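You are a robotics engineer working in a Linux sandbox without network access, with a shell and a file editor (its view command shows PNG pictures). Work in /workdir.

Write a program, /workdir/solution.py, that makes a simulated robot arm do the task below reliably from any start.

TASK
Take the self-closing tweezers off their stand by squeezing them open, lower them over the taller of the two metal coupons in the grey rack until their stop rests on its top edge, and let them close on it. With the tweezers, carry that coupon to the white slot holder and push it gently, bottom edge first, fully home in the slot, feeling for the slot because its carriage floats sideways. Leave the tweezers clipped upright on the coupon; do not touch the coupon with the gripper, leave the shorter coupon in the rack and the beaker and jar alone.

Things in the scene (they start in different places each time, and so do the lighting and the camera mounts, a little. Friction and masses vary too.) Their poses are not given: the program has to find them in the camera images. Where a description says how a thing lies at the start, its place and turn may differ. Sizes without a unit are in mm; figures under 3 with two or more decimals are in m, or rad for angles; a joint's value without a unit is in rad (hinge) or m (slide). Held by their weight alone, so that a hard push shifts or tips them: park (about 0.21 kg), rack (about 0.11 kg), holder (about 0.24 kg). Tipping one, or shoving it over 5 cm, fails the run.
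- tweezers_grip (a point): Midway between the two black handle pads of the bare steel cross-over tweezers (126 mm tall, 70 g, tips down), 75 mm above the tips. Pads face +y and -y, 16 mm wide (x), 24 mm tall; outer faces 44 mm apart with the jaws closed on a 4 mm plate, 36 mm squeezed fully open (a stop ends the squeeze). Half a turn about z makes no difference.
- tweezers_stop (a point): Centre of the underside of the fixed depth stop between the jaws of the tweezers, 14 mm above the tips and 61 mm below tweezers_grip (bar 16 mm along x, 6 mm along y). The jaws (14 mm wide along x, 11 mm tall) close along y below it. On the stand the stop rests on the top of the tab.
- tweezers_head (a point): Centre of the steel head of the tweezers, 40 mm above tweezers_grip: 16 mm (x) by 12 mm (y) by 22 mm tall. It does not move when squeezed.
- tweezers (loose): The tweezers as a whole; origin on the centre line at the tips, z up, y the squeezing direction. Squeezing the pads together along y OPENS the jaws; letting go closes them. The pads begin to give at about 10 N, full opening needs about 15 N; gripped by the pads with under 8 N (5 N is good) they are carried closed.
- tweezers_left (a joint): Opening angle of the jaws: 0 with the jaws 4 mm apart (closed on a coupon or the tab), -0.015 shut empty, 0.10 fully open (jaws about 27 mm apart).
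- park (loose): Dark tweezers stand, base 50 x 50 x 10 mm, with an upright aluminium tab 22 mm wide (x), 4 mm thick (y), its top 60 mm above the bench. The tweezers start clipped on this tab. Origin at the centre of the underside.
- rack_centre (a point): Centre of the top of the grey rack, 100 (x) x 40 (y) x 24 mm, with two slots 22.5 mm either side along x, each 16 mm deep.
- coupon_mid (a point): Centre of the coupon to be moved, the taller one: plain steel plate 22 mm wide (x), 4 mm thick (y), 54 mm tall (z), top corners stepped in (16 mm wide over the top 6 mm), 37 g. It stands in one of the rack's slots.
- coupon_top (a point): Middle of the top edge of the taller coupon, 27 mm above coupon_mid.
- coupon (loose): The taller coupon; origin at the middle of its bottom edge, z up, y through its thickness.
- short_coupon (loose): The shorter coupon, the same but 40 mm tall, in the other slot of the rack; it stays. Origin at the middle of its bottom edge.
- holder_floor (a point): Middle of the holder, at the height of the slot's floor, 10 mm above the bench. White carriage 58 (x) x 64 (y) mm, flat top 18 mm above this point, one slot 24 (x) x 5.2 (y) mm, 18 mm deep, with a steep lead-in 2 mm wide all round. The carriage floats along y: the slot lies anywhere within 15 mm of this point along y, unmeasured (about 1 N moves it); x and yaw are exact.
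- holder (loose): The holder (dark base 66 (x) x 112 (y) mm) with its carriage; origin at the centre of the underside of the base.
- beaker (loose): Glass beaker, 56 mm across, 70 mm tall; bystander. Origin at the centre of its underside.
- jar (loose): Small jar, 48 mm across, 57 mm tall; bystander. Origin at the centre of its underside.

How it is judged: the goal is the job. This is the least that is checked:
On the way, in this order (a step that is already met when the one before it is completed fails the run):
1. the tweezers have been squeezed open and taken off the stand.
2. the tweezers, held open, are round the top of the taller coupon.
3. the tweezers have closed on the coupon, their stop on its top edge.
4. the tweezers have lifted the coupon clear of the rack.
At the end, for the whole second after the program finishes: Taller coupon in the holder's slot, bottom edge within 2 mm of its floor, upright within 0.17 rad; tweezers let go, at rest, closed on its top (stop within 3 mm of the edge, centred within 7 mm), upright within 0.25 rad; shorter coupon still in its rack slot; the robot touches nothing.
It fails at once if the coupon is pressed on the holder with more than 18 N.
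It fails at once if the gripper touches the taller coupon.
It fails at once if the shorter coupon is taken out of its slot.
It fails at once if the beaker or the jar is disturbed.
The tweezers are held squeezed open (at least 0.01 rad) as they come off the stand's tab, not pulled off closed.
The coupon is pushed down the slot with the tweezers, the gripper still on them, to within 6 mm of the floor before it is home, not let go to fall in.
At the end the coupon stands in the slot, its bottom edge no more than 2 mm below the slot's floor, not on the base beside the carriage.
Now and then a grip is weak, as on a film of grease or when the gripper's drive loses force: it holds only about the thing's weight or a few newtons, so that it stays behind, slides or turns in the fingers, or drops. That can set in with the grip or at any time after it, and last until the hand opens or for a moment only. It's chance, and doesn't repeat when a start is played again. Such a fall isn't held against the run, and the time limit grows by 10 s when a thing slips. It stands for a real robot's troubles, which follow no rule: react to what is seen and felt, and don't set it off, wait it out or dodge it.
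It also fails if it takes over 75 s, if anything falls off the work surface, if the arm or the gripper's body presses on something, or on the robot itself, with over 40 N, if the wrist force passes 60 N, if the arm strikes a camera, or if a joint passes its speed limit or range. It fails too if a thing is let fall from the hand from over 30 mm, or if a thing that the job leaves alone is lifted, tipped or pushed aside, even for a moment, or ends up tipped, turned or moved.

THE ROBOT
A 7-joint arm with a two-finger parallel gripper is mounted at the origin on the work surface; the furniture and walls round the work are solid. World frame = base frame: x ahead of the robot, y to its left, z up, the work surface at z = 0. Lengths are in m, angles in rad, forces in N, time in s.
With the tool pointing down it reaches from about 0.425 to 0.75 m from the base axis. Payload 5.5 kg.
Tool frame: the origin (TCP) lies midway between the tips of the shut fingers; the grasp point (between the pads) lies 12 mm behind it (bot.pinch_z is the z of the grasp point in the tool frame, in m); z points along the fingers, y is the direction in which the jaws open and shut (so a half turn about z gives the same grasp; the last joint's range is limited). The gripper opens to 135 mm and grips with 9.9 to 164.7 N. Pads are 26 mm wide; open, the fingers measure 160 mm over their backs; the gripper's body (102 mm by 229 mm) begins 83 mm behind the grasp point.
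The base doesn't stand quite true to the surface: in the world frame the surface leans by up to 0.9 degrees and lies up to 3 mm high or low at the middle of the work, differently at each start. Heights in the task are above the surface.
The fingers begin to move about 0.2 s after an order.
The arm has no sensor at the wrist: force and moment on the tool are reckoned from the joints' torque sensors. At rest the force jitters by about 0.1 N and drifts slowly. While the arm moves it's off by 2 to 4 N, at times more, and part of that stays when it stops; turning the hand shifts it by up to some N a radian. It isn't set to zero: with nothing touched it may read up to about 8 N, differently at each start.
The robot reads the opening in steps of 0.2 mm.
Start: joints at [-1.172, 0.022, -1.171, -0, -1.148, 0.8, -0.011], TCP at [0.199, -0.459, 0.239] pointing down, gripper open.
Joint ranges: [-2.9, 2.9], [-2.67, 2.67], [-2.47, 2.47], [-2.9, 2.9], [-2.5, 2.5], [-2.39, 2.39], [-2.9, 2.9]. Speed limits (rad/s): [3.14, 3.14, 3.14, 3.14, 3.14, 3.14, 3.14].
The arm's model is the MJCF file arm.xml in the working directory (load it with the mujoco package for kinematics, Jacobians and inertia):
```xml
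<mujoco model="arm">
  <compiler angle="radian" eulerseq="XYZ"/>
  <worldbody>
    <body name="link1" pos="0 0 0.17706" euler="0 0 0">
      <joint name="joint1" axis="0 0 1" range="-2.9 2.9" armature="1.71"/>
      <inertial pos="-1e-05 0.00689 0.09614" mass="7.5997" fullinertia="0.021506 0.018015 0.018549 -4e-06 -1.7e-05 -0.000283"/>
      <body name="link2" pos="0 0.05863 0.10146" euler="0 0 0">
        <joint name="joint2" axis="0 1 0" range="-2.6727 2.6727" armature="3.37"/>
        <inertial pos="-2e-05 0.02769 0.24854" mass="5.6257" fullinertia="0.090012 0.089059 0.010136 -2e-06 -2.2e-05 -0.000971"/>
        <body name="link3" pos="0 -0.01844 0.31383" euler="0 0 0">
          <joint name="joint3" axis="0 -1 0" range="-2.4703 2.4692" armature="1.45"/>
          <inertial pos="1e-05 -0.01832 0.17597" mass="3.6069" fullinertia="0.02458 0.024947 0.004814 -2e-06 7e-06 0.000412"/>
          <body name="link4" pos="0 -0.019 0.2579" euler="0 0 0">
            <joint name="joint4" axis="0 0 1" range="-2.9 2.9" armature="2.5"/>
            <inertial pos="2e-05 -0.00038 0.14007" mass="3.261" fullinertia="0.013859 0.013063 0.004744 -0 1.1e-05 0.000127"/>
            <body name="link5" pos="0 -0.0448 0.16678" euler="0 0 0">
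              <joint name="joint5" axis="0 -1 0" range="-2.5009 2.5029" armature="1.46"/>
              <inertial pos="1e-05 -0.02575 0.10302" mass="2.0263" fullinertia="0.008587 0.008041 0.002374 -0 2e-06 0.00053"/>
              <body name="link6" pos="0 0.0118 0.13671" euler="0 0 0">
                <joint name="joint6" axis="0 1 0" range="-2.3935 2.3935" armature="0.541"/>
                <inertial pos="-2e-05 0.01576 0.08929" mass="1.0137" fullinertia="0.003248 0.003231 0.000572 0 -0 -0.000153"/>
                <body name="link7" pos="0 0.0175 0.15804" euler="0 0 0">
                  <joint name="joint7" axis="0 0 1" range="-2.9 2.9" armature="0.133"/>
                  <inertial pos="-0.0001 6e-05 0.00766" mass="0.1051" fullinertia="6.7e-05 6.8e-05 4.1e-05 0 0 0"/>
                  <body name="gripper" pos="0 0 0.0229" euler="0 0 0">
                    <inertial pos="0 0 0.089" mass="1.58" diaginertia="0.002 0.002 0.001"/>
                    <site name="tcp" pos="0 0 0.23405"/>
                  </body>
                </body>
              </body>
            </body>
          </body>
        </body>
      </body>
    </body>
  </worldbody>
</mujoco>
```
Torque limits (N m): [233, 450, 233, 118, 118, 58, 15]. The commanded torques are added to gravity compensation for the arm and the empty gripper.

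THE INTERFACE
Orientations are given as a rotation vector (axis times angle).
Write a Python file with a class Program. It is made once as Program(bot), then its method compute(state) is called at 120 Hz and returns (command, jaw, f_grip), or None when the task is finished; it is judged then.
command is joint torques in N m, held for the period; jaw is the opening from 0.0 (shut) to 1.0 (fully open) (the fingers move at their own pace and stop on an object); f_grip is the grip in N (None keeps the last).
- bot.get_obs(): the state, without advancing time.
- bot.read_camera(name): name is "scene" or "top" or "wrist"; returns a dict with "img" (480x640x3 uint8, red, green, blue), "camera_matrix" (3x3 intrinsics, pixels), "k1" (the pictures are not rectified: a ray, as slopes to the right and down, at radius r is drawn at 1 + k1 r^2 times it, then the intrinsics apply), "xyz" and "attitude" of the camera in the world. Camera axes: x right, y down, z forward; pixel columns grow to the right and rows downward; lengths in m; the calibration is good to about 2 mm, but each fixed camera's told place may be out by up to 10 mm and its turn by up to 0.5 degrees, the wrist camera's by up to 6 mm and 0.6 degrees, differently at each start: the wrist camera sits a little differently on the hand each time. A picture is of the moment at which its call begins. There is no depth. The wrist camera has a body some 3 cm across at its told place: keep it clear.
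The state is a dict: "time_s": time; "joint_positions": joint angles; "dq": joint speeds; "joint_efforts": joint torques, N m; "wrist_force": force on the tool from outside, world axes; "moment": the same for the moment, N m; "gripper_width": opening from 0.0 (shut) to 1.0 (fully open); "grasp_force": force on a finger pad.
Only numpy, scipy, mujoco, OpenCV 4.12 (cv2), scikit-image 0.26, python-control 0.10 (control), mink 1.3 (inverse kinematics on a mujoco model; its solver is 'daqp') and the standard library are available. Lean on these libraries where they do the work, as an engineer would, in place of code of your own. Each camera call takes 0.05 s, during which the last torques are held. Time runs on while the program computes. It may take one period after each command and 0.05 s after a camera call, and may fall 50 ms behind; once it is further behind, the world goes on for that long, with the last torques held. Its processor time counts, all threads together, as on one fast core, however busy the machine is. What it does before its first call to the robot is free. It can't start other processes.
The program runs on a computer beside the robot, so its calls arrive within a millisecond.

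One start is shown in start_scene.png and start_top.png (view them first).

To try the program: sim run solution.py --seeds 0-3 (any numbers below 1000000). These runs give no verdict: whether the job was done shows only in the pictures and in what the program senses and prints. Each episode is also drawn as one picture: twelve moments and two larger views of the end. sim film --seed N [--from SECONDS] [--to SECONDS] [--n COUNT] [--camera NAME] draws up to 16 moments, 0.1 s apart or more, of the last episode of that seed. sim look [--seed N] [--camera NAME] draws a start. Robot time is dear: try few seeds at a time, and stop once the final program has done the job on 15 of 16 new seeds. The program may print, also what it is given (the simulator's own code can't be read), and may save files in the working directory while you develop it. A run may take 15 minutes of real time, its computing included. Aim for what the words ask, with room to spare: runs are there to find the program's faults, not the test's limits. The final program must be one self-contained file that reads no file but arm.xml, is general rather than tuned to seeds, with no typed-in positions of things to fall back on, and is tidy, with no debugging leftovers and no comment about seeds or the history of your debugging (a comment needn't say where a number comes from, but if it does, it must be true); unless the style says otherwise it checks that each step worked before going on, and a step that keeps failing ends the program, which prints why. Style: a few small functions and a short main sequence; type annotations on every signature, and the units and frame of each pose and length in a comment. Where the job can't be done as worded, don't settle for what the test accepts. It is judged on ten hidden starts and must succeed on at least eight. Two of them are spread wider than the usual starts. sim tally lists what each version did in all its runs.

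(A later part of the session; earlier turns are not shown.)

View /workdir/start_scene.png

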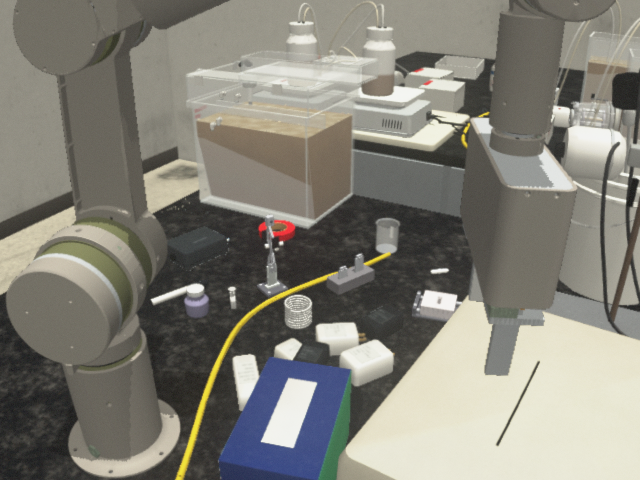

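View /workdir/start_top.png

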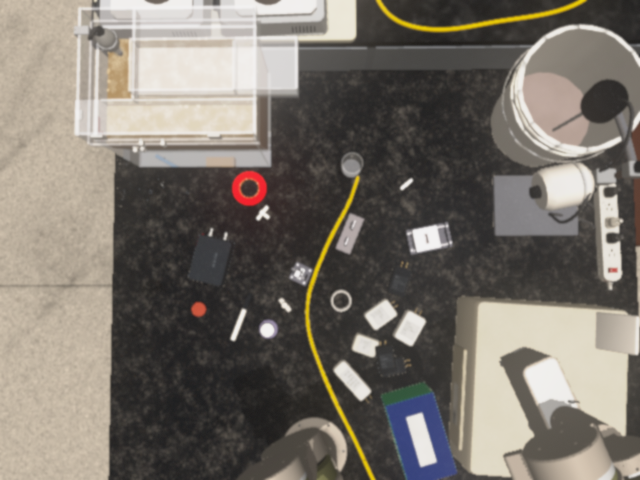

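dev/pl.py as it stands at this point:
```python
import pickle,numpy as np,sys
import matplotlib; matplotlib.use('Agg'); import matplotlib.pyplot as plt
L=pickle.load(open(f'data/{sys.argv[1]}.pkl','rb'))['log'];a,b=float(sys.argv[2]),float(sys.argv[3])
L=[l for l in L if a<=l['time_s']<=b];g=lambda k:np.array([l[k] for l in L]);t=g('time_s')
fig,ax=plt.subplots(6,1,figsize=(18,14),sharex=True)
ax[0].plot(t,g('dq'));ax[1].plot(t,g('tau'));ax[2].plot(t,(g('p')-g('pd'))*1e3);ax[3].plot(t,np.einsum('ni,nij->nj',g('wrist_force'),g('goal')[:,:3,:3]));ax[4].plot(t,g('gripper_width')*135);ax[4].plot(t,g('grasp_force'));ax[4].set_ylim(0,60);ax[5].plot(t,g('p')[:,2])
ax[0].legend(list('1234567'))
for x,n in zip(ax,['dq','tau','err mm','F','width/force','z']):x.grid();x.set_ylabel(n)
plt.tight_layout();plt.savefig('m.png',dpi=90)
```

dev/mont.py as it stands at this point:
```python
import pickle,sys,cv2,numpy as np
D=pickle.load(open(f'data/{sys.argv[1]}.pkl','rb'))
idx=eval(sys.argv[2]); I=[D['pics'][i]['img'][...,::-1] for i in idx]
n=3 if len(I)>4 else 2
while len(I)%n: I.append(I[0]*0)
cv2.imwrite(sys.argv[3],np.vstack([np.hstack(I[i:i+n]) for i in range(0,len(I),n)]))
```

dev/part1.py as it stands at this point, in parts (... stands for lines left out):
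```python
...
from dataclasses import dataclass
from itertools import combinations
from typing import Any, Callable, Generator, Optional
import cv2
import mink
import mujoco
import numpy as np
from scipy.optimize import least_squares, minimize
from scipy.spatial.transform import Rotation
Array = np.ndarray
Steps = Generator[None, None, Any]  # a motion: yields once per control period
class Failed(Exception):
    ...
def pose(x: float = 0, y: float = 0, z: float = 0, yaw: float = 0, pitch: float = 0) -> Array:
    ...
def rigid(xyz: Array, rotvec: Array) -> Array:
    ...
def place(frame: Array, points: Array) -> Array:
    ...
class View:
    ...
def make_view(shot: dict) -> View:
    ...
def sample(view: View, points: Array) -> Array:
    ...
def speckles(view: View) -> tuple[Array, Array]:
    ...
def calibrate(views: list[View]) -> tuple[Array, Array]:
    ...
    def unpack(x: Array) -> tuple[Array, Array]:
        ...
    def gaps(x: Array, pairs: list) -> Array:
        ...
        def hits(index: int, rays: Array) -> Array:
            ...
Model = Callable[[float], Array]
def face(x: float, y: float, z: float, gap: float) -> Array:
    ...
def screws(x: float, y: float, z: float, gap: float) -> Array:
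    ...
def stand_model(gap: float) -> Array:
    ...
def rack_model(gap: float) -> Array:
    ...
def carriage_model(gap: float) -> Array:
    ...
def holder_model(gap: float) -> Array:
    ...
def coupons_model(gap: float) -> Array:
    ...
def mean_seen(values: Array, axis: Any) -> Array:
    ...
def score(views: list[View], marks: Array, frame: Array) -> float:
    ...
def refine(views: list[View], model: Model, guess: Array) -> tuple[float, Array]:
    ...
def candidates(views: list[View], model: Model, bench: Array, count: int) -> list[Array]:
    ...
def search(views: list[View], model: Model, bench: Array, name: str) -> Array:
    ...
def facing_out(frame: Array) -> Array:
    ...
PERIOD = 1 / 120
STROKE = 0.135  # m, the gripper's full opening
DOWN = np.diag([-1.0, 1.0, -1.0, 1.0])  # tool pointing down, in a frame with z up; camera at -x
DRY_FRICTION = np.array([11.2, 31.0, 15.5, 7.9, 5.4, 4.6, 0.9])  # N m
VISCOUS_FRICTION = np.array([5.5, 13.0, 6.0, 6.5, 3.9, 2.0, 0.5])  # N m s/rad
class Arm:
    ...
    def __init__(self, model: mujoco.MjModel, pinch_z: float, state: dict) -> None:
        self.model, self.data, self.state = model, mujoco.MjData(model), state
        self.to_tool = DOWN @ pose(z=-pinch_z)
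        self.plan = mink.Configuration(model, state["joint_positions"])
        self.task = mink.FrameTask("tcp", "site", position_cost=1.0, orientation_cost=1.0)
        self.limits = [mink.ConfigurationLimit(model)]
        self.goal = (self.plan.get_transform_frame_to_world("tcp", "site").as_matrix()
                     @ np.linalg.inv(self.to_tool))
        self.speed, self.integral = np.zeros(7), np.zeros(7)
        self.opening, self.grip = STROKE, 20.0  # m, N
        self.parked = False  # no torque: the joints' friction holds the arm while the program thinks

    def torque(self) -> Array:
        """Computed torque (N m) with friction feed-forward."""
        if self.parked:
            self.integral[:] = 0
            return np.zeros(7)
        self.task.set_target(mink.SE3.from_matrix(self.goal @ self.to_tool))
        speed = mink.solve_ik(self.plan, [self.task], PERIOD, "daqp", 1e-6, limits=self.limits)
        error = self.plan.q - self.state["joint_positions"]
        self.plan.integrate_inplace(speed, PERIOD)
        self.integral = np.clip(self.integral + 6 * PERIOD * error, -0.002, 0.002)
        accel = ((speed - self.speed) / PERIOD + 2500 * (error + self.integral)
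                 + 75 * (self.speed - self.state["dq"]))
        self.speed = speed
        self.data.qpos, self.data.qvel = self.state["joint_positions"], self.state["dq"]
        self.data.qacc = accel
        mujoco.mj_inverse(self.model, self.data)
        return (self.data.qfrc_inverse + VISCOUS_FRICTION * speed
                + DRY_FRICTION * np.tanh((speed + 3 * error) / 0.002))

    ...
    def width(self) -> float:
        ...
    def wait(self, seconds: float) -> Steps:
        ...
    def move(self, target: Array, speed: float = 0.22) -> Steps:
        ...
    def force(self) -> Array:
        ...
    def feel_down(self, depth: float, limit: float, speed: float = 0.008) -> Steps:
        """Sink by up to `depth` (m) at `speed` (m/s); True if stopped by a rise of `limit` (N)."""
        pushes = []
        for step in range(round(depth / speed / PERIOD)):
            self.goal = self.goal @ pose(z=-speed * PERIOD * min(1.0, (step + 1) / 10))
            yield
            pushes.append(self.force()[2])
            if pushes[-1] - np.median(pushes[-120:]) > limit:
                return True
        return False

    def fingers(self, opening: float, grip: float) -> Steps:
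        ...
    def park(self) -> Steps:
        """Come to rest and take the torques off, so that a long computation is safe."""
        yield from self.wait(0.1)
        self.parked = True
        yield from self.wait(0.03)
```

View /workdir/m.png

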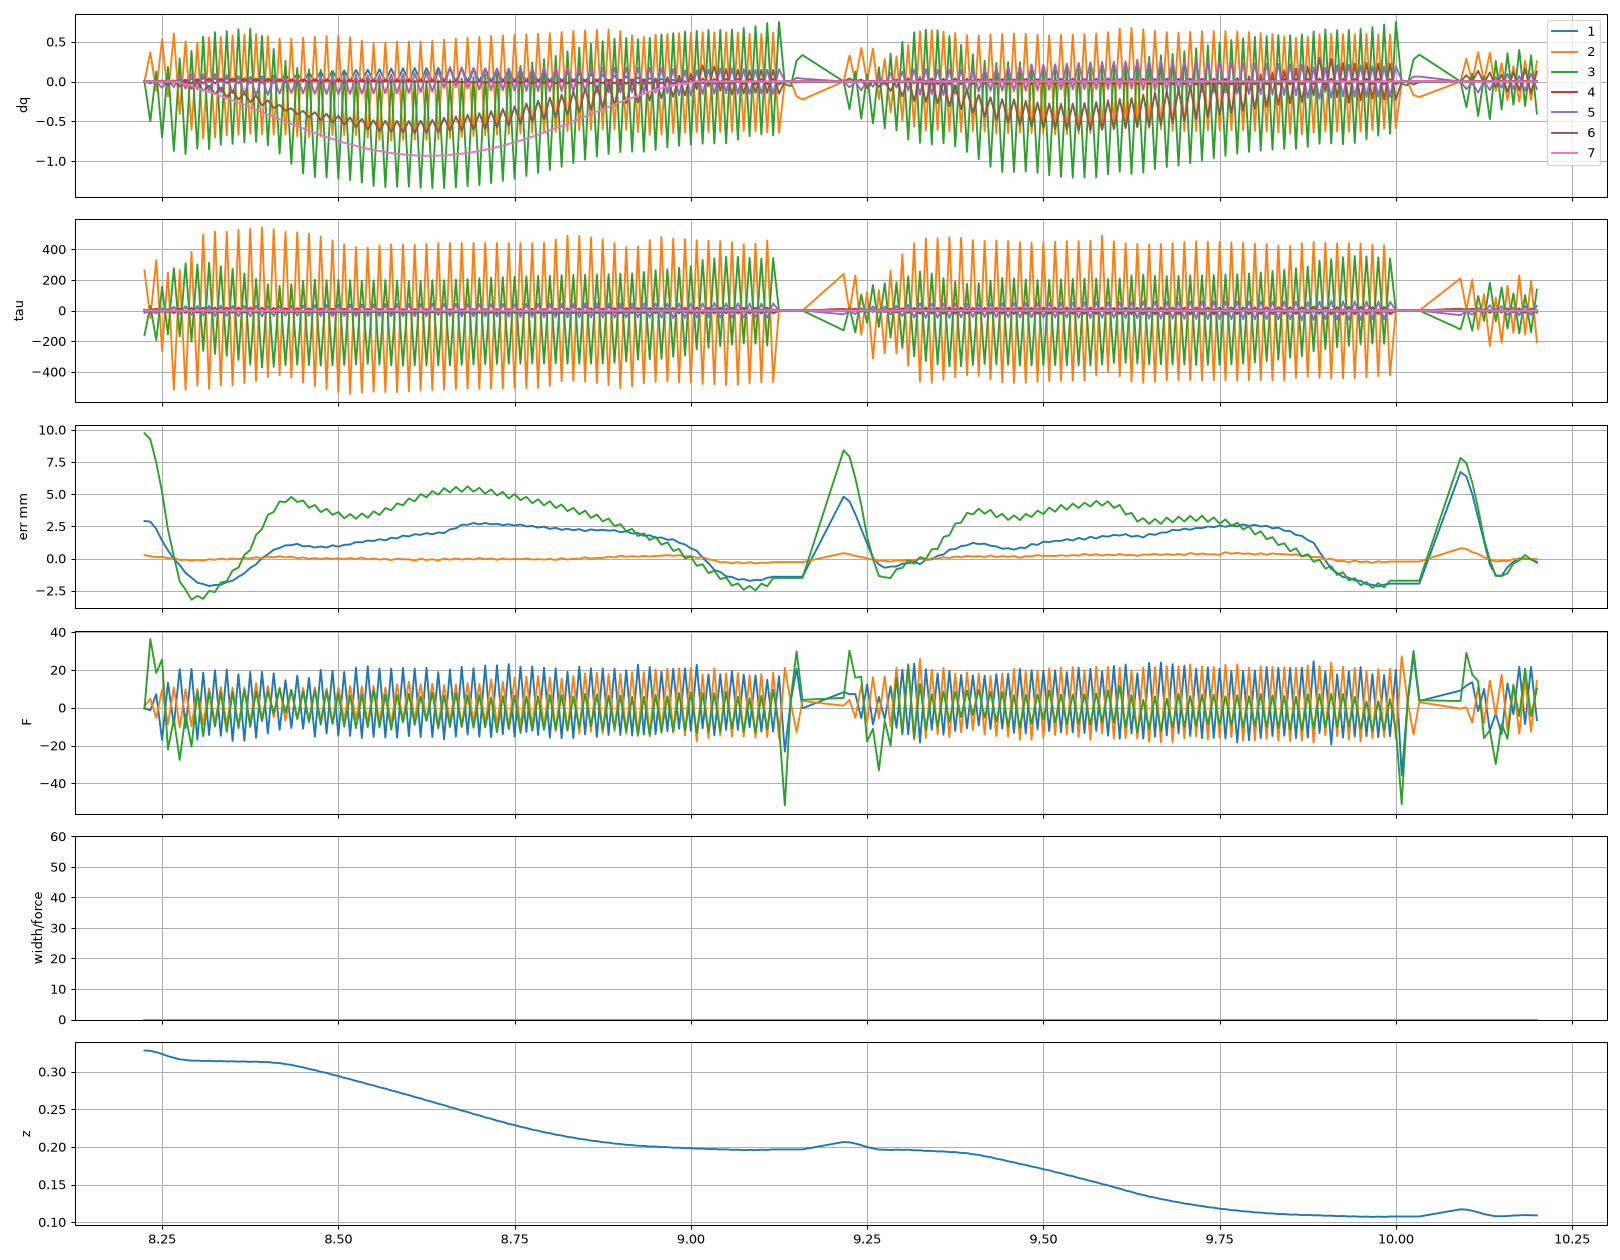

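```bash
cd /workdir; cat > dev/flex.py <<'E'
import sys,re;sys.path.insert(0,'dev')
import part1 as P;from part1 import *
np.set_printoptions(precision=3,suppress=True,linewidth=160)
def mk(ks,fs):
    x=open('arm.xml').read();K=np.array([3e4,5e4,3e4,1.5e4,1.5e4,8e3,4e3])*ks;it=iter(range(7))
    def f(mm):
        i=next(it);return mm.group(0)+f'<joint axis="{mm.group(1)}" stiffness="{K[i]}" damping="{K[i]*5e-4}" armature="0.002"/>'
    m=mujoco.MjModel.from_xml_string(re.sub(r'<joint name="joint\d" axis="([^"]*)"[^>]*/>',f,x));m.opt.gravity[:]=0;m.opt.timestep=1/2400;m.opt.integrator=3
    m.dof_damping[::2]=VISCOUS_FRICTION*fs;m.dof_frictionloss[::2]=DRY_FRICTION*fs;m.dof_solimp[:,:2]=.9999;m.dof_solref[:,0]=.002;return m
class A(Arm):
    def torque(self):
        a,b,w,ki,ke,v0,ff=self.G
        self.task.set_target(mink.SE3.from_matrix(self.goal @ self.to_tool))
        speed = mink.solve_ik(self.plan, [self.task], PERIOD, "daqp", 1e-6, limits=self.limits)
        error = self.plan.q - self.state["joint_positions"]
        self.plan.integrate_inplace(speed, PERIOD)
        self.integral = np.clip(self.integral + ki * PERIOD * error, -0.003, 0.003)
        s=w*(error+self.integral)+self.speed-self.state['dq']
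        self.data.qpos, self.data.qvel = self.state["joint_positions"], self.state["dq"]
        self.data.qacc = (speed-self.speed)/PERIOD+a*s;self.speed=speed
        mujoco.mj_inverse(self.model, self.data)
        return self.data.qfrc_inverse+b*self.model.dof_armature*s+VISCOUS_FRICTION*speed+ff*DRY_FRICTION*np.tanh((speed+ke*error)/v0)
def run(G,ks,fs):
    m=mk(ks,fs);d=mujoco.MjData(m);d.qpos[::2]=[-0.03,0.31,-1.03,0.01,-0.99,0.81,-0.28]
    r=mujoco.MjModel.from_xml_path('arm.xml');r.opt.gravity[:]=0
    st=lambda:dict(joint_positions=d.qpos[::2]+np.random.randn(7)*2.5e-5,dq=d.qvel[::2]+np.random.randn(7)*3e-4,wrist_force=np.zeros(3))
    a=A(r,-.0115,st());a.G=G;tag=[0]
    def seq():
        yield from a.move(a.goal@pose(.1,-.15,.05,.4));tag[0]=1;yield from a.wait(.3);tag[0]=2
        yield from a.move(a.goal@pose(z=-.07),.1);tag[0]=3;yield from a.feel_down(.015,5);tag[0]=1;yield from a.wait(.5);tag[0]=2
        yield from a.move(a.goal@pose(z=.05),.1)
    E=[[],[],[],[]];V=[];pg=a.goal
    for _ in seq():
        a.state=st();d.qfrc_applied[::2]=a.torque()
        for k in range(4):
            m.dof_frictionloss[::2]=DRY_FRICTION*fs*(1+.25*np.exp(-(d.qvel[::2]/.002)**2));mujoco.mj_step(m,d,5)
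        E[tag[0]].append(np.linalg.norm(d.site_xpos[0]-(a.goal@a.to_tool)[:3,3])*1e3);V.append(d.qvel[::2].copy())
        if abs(d.qvel).max()>20:return 'unstable'
    return np.array([max(e) for e in E]+[np.abs(np.diff(V,2,axis=0)).mean()*1e3])
for G in [(75,0,33,6,3,.002,1),(42,0,15,5,0,.002,0),(30,40,22,5,3,.002,1),(30,40,22,5,0,.002,.95),(30,40,30,5,1,.002,.95),(25,50,35,8,1,.002,.95),(25,50,35,8,3,.004,.95),(25,50,45,8,1,.002,.95)]:
    print(G,*[run(G,ks,fs) for ks,fs in [(1,1),(.4,.8),(2,1.2),(.4,1.2)]])
E
python dev/flex.py
```

```text
(75, 0, 33, 6, 3, 0.002, 1) unstable unstable unstable unstable
(42, 0, 15, 5, 0, 0.002, 0) [2.76  1.556 4.682 2.06  0.811] [2.473 1.422 4.126 1.581 0.746] [3.255 1.709 5.559 2.126 1.024] [3.812 1.795 6.167 2.105 0.79 ]
(30, 40, 22, 5, 3, 0.002, 1) [0.314 0.166 0.514 0.347 1.136] [0.417 0.289 0.755 0.305 1.105] [0.58  0.162 0.99  0.463 1.341] [0.826 0.288 1.853 0.429 1.061]
(30, 40, 22, 5, 0, 0.002, 0.95) [0.387 0.236 0.625 0.591 0.978] [0.411 0.41  0.865 0.382 0.847] [0.655 0.344 1.522 0.624 1.211] [0.949 0.378 2.259 0.566 0.919]
(30, 40, 30, 5, 1, 0.002, 0.95) [0.337 0.229 0.602 0.323 1.274] [0.42  0.267 0.716 0.398 1.12 ] [0.575 0.279 1.192 0.502 1.528] [0.826 0.34  1.95  0.475 1.172]
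(25, 50, 35, 8, 1, 0.002, 0.95) [0.308 0.255 0.85  0.385 1.401] [0.378 0.155 0.885 0.51  1.19 ] [0.523 0.206 0.957 0.356 1.674] [0.762 0.259 1.46  0.585 1.244]
(25, 50, 35, 8, 3, 0.004, 0.95) [0.323 0.154 0.522 0.419 1.461] [0.393 0.224 0.608 0.552 1.368] [0.481 0.225 1.544 0.414 1.735] [0.776 0.295 2.179 0.594 1.36 ]
(25, 50, 45, 8, 1, 0.002, 0.95) [0.283 0.17  0.436 0.369 1.662] [0.405 0.259 1.155 0.508 1.486] [0.408 0.163 0.894 0.316 1.841] [0.74  0.296 1.32  0.701 1.446]
```

```bash
cd /workdir; python - <<'E'
s=open('dev/part1.py').read()
a=s.index("        accel = ((speed");b=s.index("    @property\n    def width")
s=s[:a]+'''        lag = 28 * (error + self.integral) + self.speed - self.state["dq"]  # rad/s
        self.data.qpos, self.data.qvel = self.state["joint_positions"], self.state["dq"]
        self.data.qacc = (speed - self.speed) / PERIOD + 28 * lag
        self.speed = speed
        mujoco.mj_inverse(self.model, self.data)
        return (self.data.qfrc_inverse + 42 * self.model.dof_armature * lag
                + VISCOUS_FRICTION * speed + DRY_FRICTION * np.tanh((speed + 3 * error) / 0.002))

'''+s[b:]
s=s.replace("-0.002, 0.002)","-0.003, 0.003)")
open('dev/part1.py','w').write(s)
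E
cat > dev/part2.py <<'E'


# ---------------------------------------------------------------- the job

# Where the hand goes for the first pictures: turned and tilted, so that they also calibrate.
SURVEY = [pose(0.55, -0.18, 0.35, -0.7), pose(0.62, -0.08, 0.35), pose(0.48, -0.05, 0.31, 0.1, -0.33),
          pose(0.54, -0.04, 0.35, 0.9), pose(0.53, 0.05, 0.33, 0.1)]
HOLD = 0.061 - 0.008


class Program:
    def __init__(self, bot: Any) -> None:
        self.bot = bot
        self.model = mujoco.MjModel.from_xml_path("arm.xml")
        self.model.opt.gravity[:] = 0  # the robot adds gravity compensation itself
        self.arm: Optional[Arm] = None
        self.steps = self.main()
        self.mount = np.eye(4)  # true camera pose in the told camera's frame

    def compute(self, state: dict) -> Optional[tuple[Array, float, float]]:
        self.arm = self.arm or Arm(self.model, self.bot.pinch_z, state)
        self.arm.state = state
        try:
            next(self.steps)
        except StopIteration:
            return None
        except Failed as reason:
            print(f"Stopped: {reason}.")
            return None
        return self.arm.torque(), self.arm.opening / STROKE, self.arm.grip

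    def look(self, target: Array) -> Steps:
        yield from self.arm.move(target)
        yield from self.arm.park()
        view = make_view(self.bot.read_camera("wrist"))
        view.camera = view.camera @ self.mount
        return view

    def main(self) -> Steps:
        a = self.arm
        yield from a.move(pose(z=0.07) @ a.goal)
        views = []
        for t in SURVEY:
            views.append((yield from self.look(t)))
        self.mount, bench = calibrate(views)
        for v in views:
            v.camera = v.camera @ self.mount
        stand = search(views, stand_model, bench, 'stand')
        rack = search(views, rack_model, bench, 'rack')
        holder = search(views, holder_model, bench, 'holder')
        views.append((yield from self.look(stand @ pose(z=0.21))))
        f1, stand = refine(views, stand_model, stand)
        sc = [score(views, coupons_model(0.001), rack @ pose(yaw=y)) for y in (0, np.pi)]
        ys = np.arange(-.017, .017, .0003); ss=[score(views, carriage_model(.001), holder @ pose(y=y)) for y in ys]; y = ys[np.argmax(ss)]
        print('fits',f1,score(views,rack_model(.0007),rack),score(views,holder_model(.0007),holder),max(ss),sc,y)
        slot = holder @ pose(y=y); top = rack @ pose(0.0225 * (1 if sc[0] > sc[1] else -1), 0, 0.062)
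        self.found=dict(stand=stand,rack=rack,holder=holder,slot=slot,top=top,bench=bench,mount=self.mount)
        a.opening = 0.07
        yield from self.look(stand @ pose(z=0.06 + HOLD))
        self.tag='squeeze'
        yield from a.fingers(0.047, 25)
        yield from a.fingers(0.0, 25); print('squeeze', a.width, a.state['grasp_force'])
        yield from self.look(a.goal)
        self.tag='lift'
        yield from self.look(stand @ pose(z=0.092 + HOLD))
        yield from self.look(top @ pose(z=0.03 + HOLD))
        yield from a.move(top @ pose(z=0.008 + HOLD), 0.05)
        self.tag='feel'
        print((yield from a.feel_down(0.012, 4)), (np.linalg.inv(top) @ a.goal)[2, 3] - HOLD, a.width)
        self.tag='close'
        yield from a.fingers(0.0435, 25)
        o=0.0442
        for i in range(5):
            yield from a.fingers(o, 10); print('ease',o,a.width,a.state['grasp_force'])
            if abs(a.state['grasp_force']-5.3)<0.8: break
            o+=np.clip(a.state['grasp_force']-5.3,-4,4)/15000
        yield from self.look(a.goal)
        self.tag='lift2'
        yield from a.move(top @ pose(z=0.07 + HOLD),0.06); yield from self.look(a.goal)
        yield from a.move(slot @ pose(z=0.078 + 0.054 + HOLD),0.13); yield from self.look(a.goal)
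        yield from a.move(slot @ pose(z=0.036 + 0.054 + HOLD),0.06); yield from self.look(a.goal)
        self.tag='feel2'
        print((yield from a.feel_down(0.030, 4)), (np.linalg.inv(slot) @ a.goal)[2, 3] - HOLD-.064, a.width,a.state['grasp_force'])
        yield from self.look(a.goal)
        self.tag='rel'
        yield from a.fingers(0.09, 10)
        yield from self.look(a.goal @ pose(z=0.09))
E
python - <<'E'
s=open('/workdir/dev/part1.py').read()
s=s.replace('''        if self.parked:
            self.integral[:] = 0
            return np.zeros(7)
''','''        if self.parked_at is self.goal:
            self.integral[:] = 0
            return np.zeros(7)
''').replace("self.parked = False  # no torque: the joints' friction holds the arm while the program thinks","self.parked_at: Optional[Array] = None  # no torque until the goal changes from this")
s=s.replace("        self.parked = True\n","        self.parked_at = self.goal\n").replace('Come to rest and take the torques off, so that a long computation is safe.',"Come to rest and let the joints' friction hold the arm, so that a long computation is safe.")
open('/workdir/dev/part1.py','w').write(s)
E
cat > dev/logger.py <<'E'


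import pickle,os
np.set_printoptions(precision=4,suppress=True,linewidth=160)
_P=Program
class _Bot:
    def __init__(s,bot,p): s.b=bot;s.p=p;s.pinch_z=bot.pinch_z
    def get_obs(s): return s.b.get_obs()
    def read_camera(s,n):
        c=s.b.read_camera(n); s.p.pics.append(dict(c,name=n,t=s.p.arm.state['time_s'],goal=s.p.arm.goal,tag=s.p.tag)); return c
class Program(_P):
    def __init__(s,bot):
        s.log=[];s.pics=[];s.tag='';_P.__init__(s,_Bot(bot,s))
    def compute(s,st):
        try: r=_P.compute(s,st)
        except Exception:
            import traceback;print(traceback.format_exc());r=None
        a=s.arm
        if r is None:
            n=0
            while True:
                try: f=open(f'/workdir/data/r{n}.pkl','xb');break
                except FileExistsError: n+=1
            pickle.dump(dict(log=s.log,pics=s.pics,found={k:v for k,v in s.__dict__.items() if k in('found','stand','rack','holder','slot','top','mount','bench')}),f);f.close();print('saved',f'r{n}');return None
        s.log.append(dict(st,tau=r[0],goal=a.goal,p=a.data.site_xpos[0].copy(),pd=(a.goal@a.to_tool)[:3,3],jaw=a.opening,f=a.grip,tag=s.tag))
        return r
E
cat dev/part1.py dev/part2.py dev/logger.py > dev/v1.py; sim run dev/v1.py --seeds 2; python dev/pl.py r0 8 40; python dev/mont.py r0 "range(6,16)" m2.png
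```

View /workdir/m.png

View /workdir/m2.png

```text
seed 2: ran (28.47 s, 1.02 s of it while the program computed)
  peaks (forces smoothed over 0.04 s; joint_speed as a share of its limit): {'wrist_N': 13.92, 'joint_speed': 0.73}
  printed:
    fits 0.4159689401771411 0.7709641170374135 0.46587581328555583 0.6251086574520831 [0.1880340510438137, -0.05362343152612655] 0.01210000000000016
    squeeze 0.03609222403077834 24.999947086907923
    True -0.002100000000000629 0.03609222403077834
    ease 0.0442 0.04416765315182007 0.0
    ease 0.04393333333333334 0.044002848475880436 0.21600136533379555
    ease 0.04366666666666667 0.04383804379994081 7.496808618307114
    ease 0.04381312057455381 0.04383804379994081 3.4842193499207497
    ease 0.0436920685312152 0.04383804379994081 6.802950203418732
    False -0.003699999999998642 0.04383804379994081 8.672027885913849
    saved r0
seed 2 drawn, picture: /workdir/pics/film_4_2.png
1 run
```

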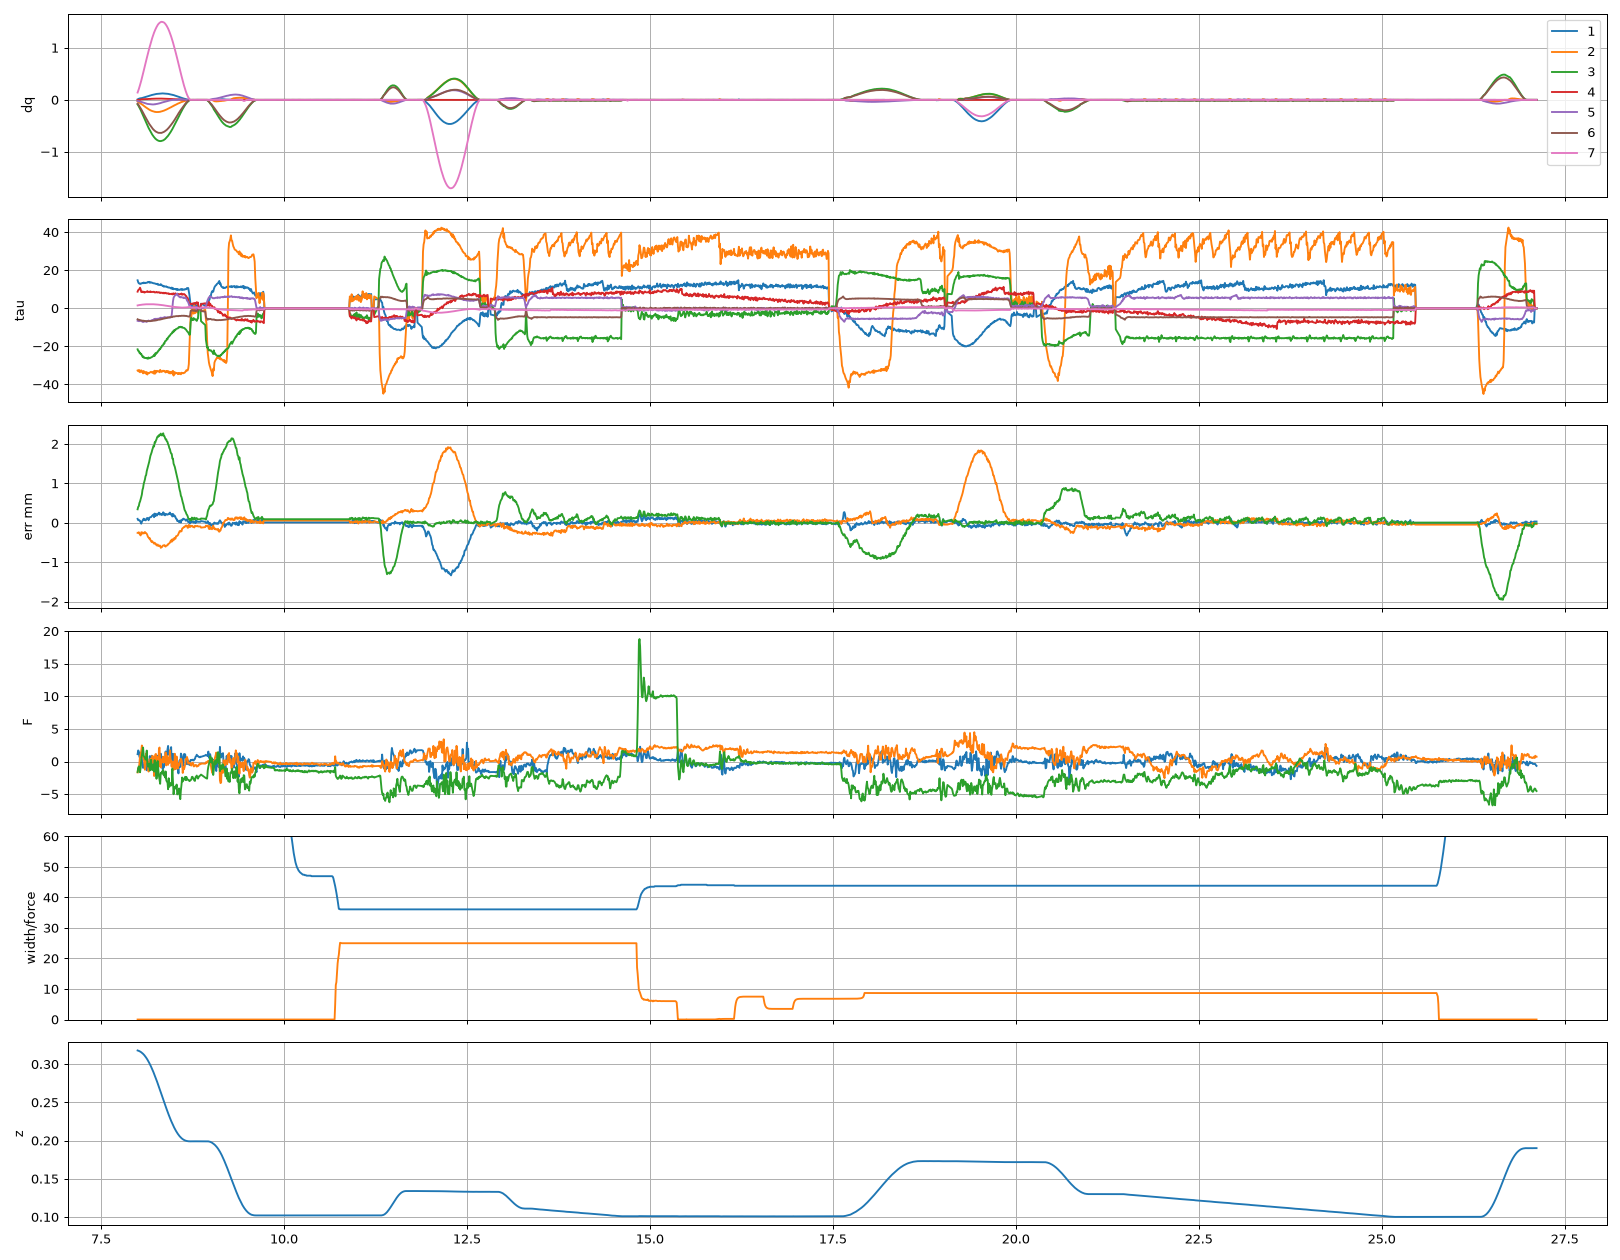

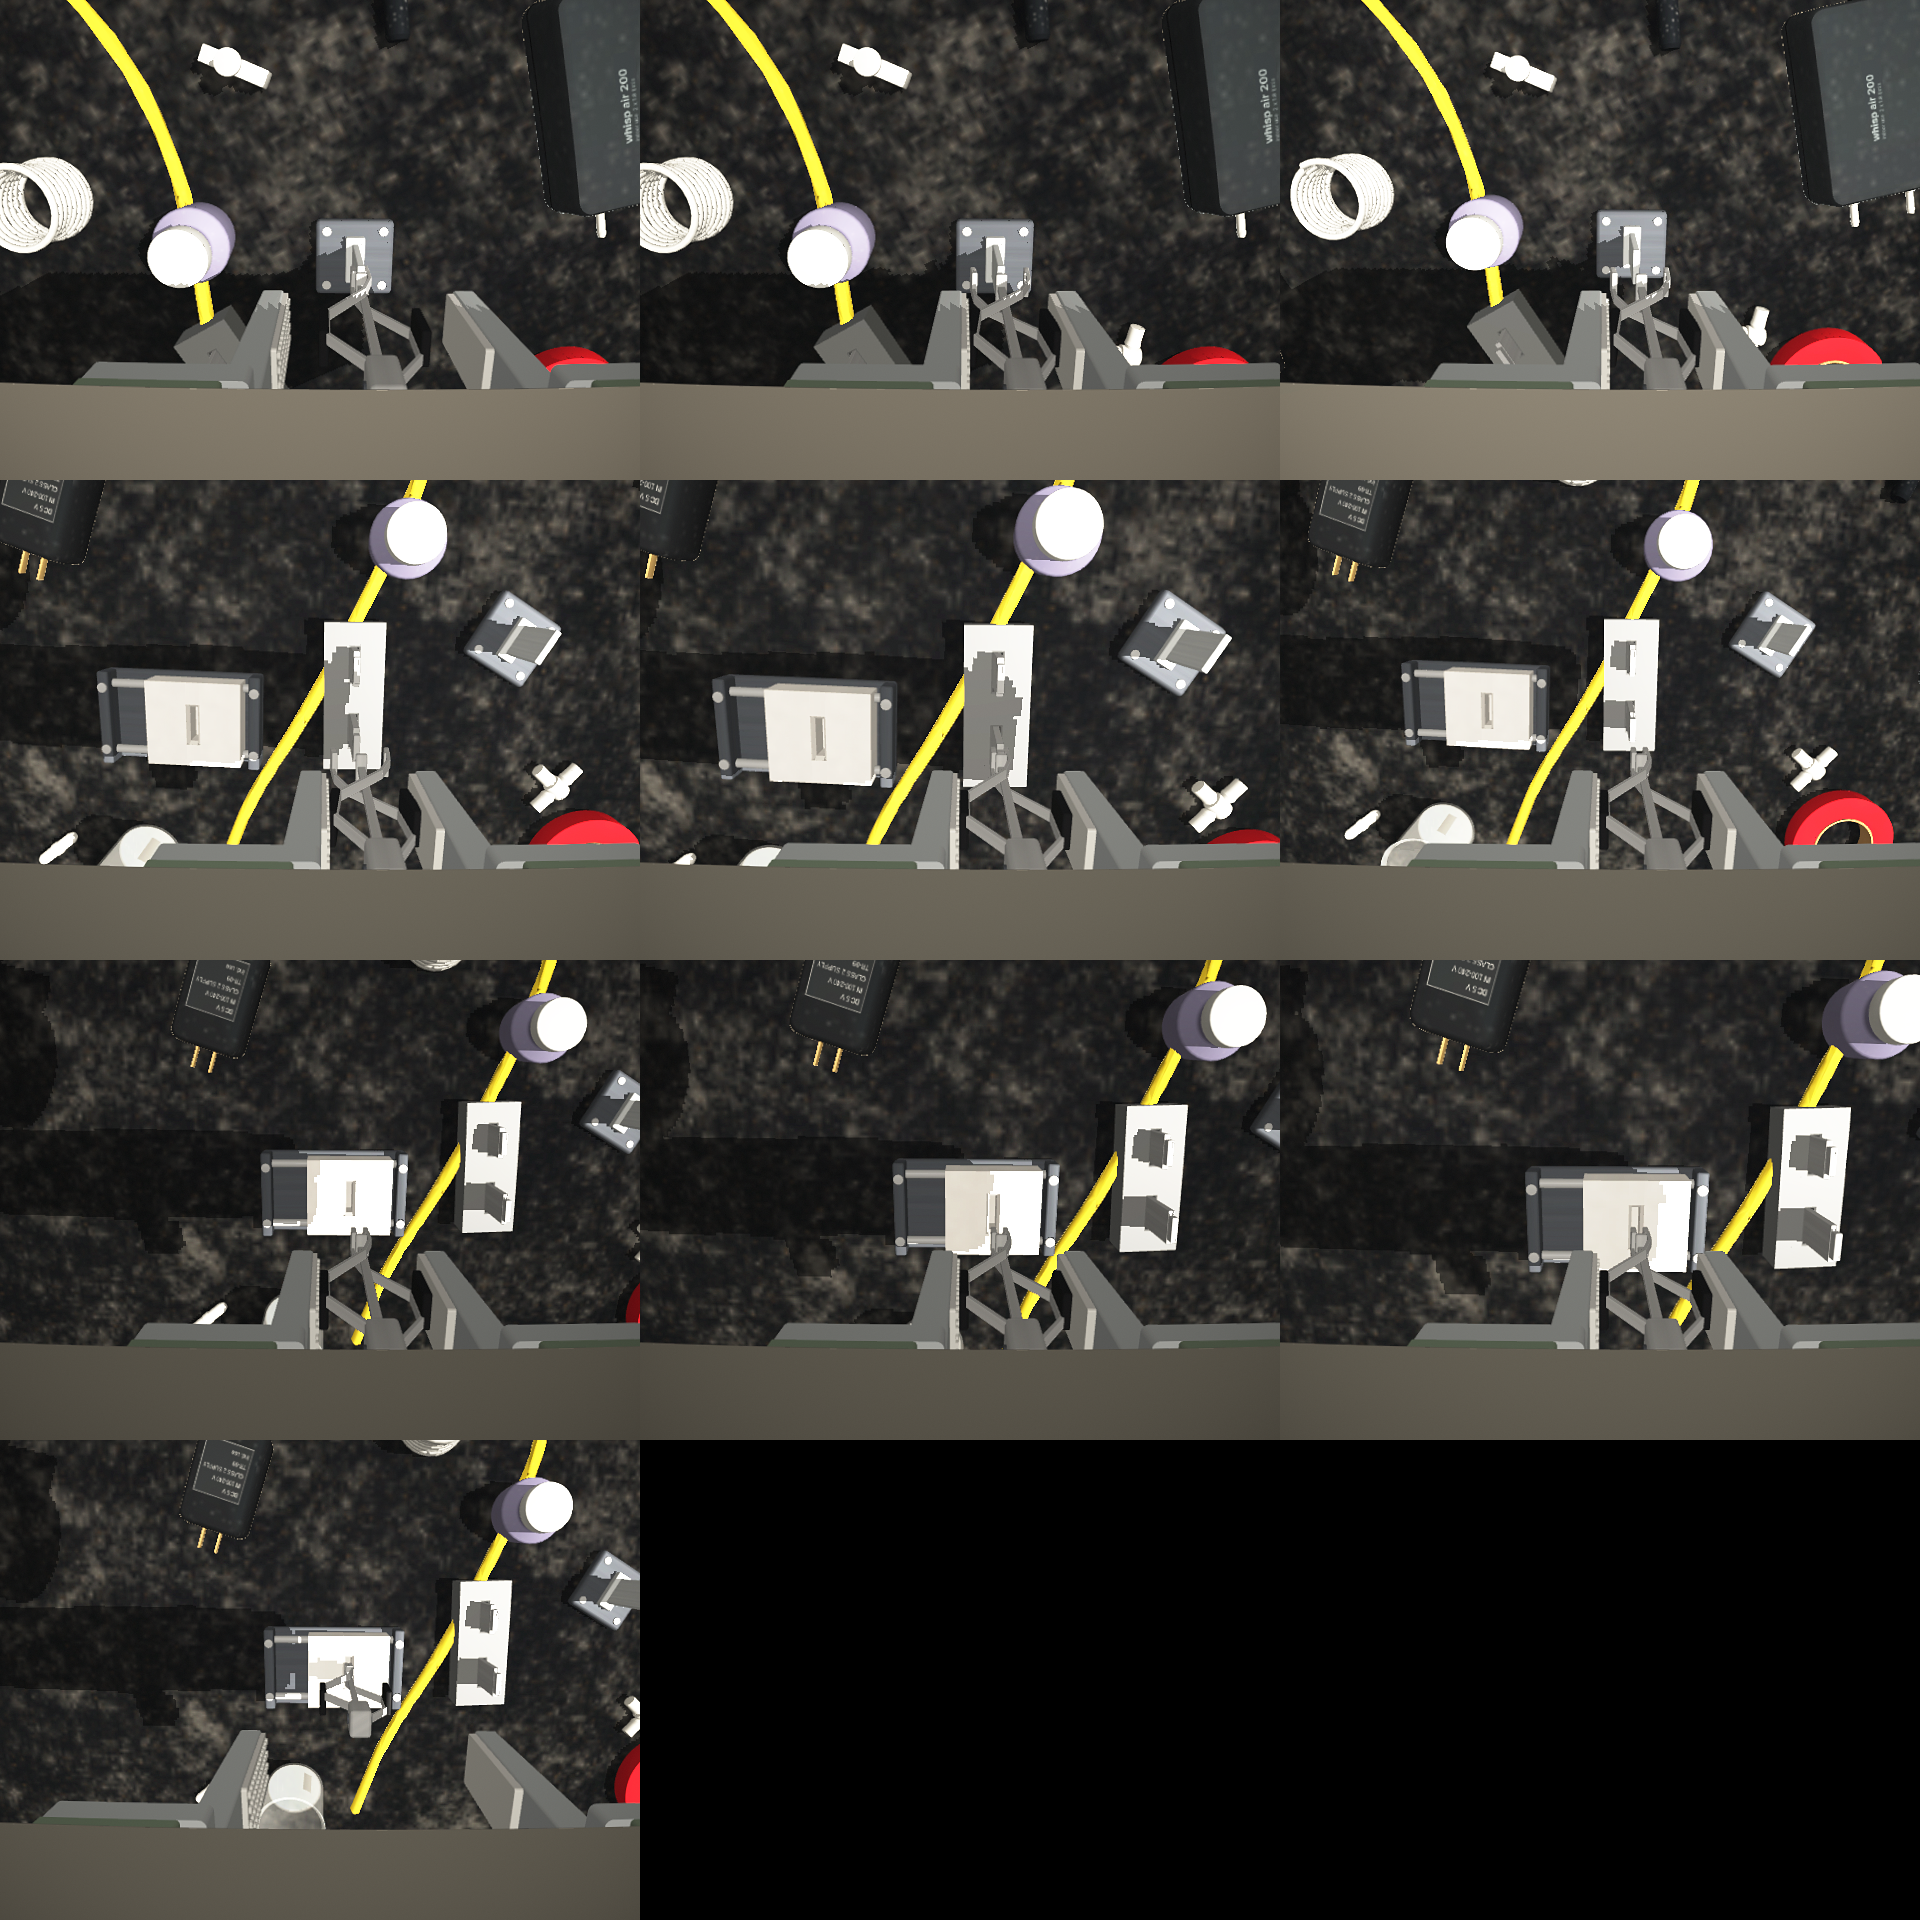

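```bash
cd /workdir; python - <<'E'
s=open('dev/part2.py').read()
a=s.index("        yield from a.fingers(0.0435, 25)");b=s.index("        yield from self.look(a.goal)\n        self.tag='lift2'")
s=s[:a]+'''        yield from a.move(a.goal @ pose(z=0.0018))
        o=a.width+0.0077
        for i in range(7):
            yield from a.fingers(o, 10); print('ease',round(o*1e3,2),round(a.width*1e3,2),round(a.state['grasp_force'],2))
            if abs(a.state['grasp_force']-4.2)<0.6: break
            o+=(a.state['grasp_force']-4.2)/27000
'''+s[b:]
s=s.replace("a.feel_down(0.030, 4)","a.feel_down(0.029, 4, 0.012)")
open('dev/part2.py','w').write(s)
s=open('dev/part1.py').read()
s=s.replace("pushes[-120:]","pushes[-60:]")
open('dev/part1.py','w').write(s)
E
cat dev/part1.py dev/part2.py dev/logger.py > dev/v1.py; sim run dev/v1.py --seeds 2-5; python dev/pl.py r1 8 40
```

View /workdir/m.png

```text
seed 2: ran (25.21 s, 1.18 s of it while the program computed)
  peaks (forces smoothed over 0.04 s; joint_speed as a share of its limit): {'wrist_N': 12.35, 'joint_speed': 0.73}
  printed:
    fits 0.4160702953924341 0.7708091248260184 0.46587581328555583 0.6251086574520831 [0.18803378298998755, -0.053421335391481674] 0.01210000000000016
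    squeeze 0.03609222403077834 24.99986396636814
    True -0.0021666666666673023 0.03609222403077834
    ease 43.79 43.84 4.24
    True -0.0004499999999999227 0.04383804379994081 4.213526621460915
    saved r1
seed 3: ran (26.54 s, 1.14 s of it while the program computed)
  peaks (forces smoothed over 0.04 s; joint_speed as a share of its limit): {'wrist_N': 10.94, 'joint_speed': 0.73}
  printed:
    fits 0.40251312682742546 0.5856464165994748 0.3699560086593829 0.39868016811433893 [0.2174848565998164, -0.05793868613054192] -0.006199999999999942
    squeeze 0.03609222403077834 24.999869973398745
    True -0.0021666666666670872 0.03609222403077834
    ease 43.79 43.84 4.02
    True -0.0004499999999991733 0.04383804379994081 4.219384342432022
    saved r2
seed 4: ran (26.84 s, 1.17 s of it while the program computed)
  peaks (forces smoothed over 0.04 s; joint_speed as a share of its limit): {'wrist_N': 11.6, 'joint_speed': 0.73}
  printed:
    fits 0.4704203835444132 0.8353243974570529 0.4254206540601553 0.4944726405933819 [0.03332296415686757, 0.335084778160059] 0.0049000000000001195
    squeeze 0.03609222403077834 25.000436631962657
    True -0.0020333333333334216 0.03609222403077834
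    ease 43.79 43.84 4.29
    True -0.00024999999999830713 0.04383804379994081 4.232665076851845
    saved r4
seed 5: ran (25.37 s, 1.02 s of it while the program computed)
  peaks (forces smoothed over 0.04 s; joint_speed as a share of its limit): {'wrist_N': 11.37, 'joint_speed': 0.73}
  printed:
    fits 0.5417501147237421 0.7851638065960496 0.45505771552351826 0.5419182962891498 [0.09552172782867326, 0.2981015351795138] 0.010600000000000151
    squeeze 0.03609222403077834 24.999986314214766
    True -0.0019666666666676227 0.03609222403077834
    ease 43.79 43.84 4.2
    True -0.0003499999999987957 0.04383804379994081 4.210662469267845
    saved r3
seed 2 drawn, picture: /workdir/pics/film_8_2.png
seed 3 drawn, picture: /workdir/pics/film_8_3.png
seed 4 drawn, picture: /workdir/pics/film_8_4.png
seed 5 drawn, picture: /workdir/pics/film_8_5.png
4 run
```

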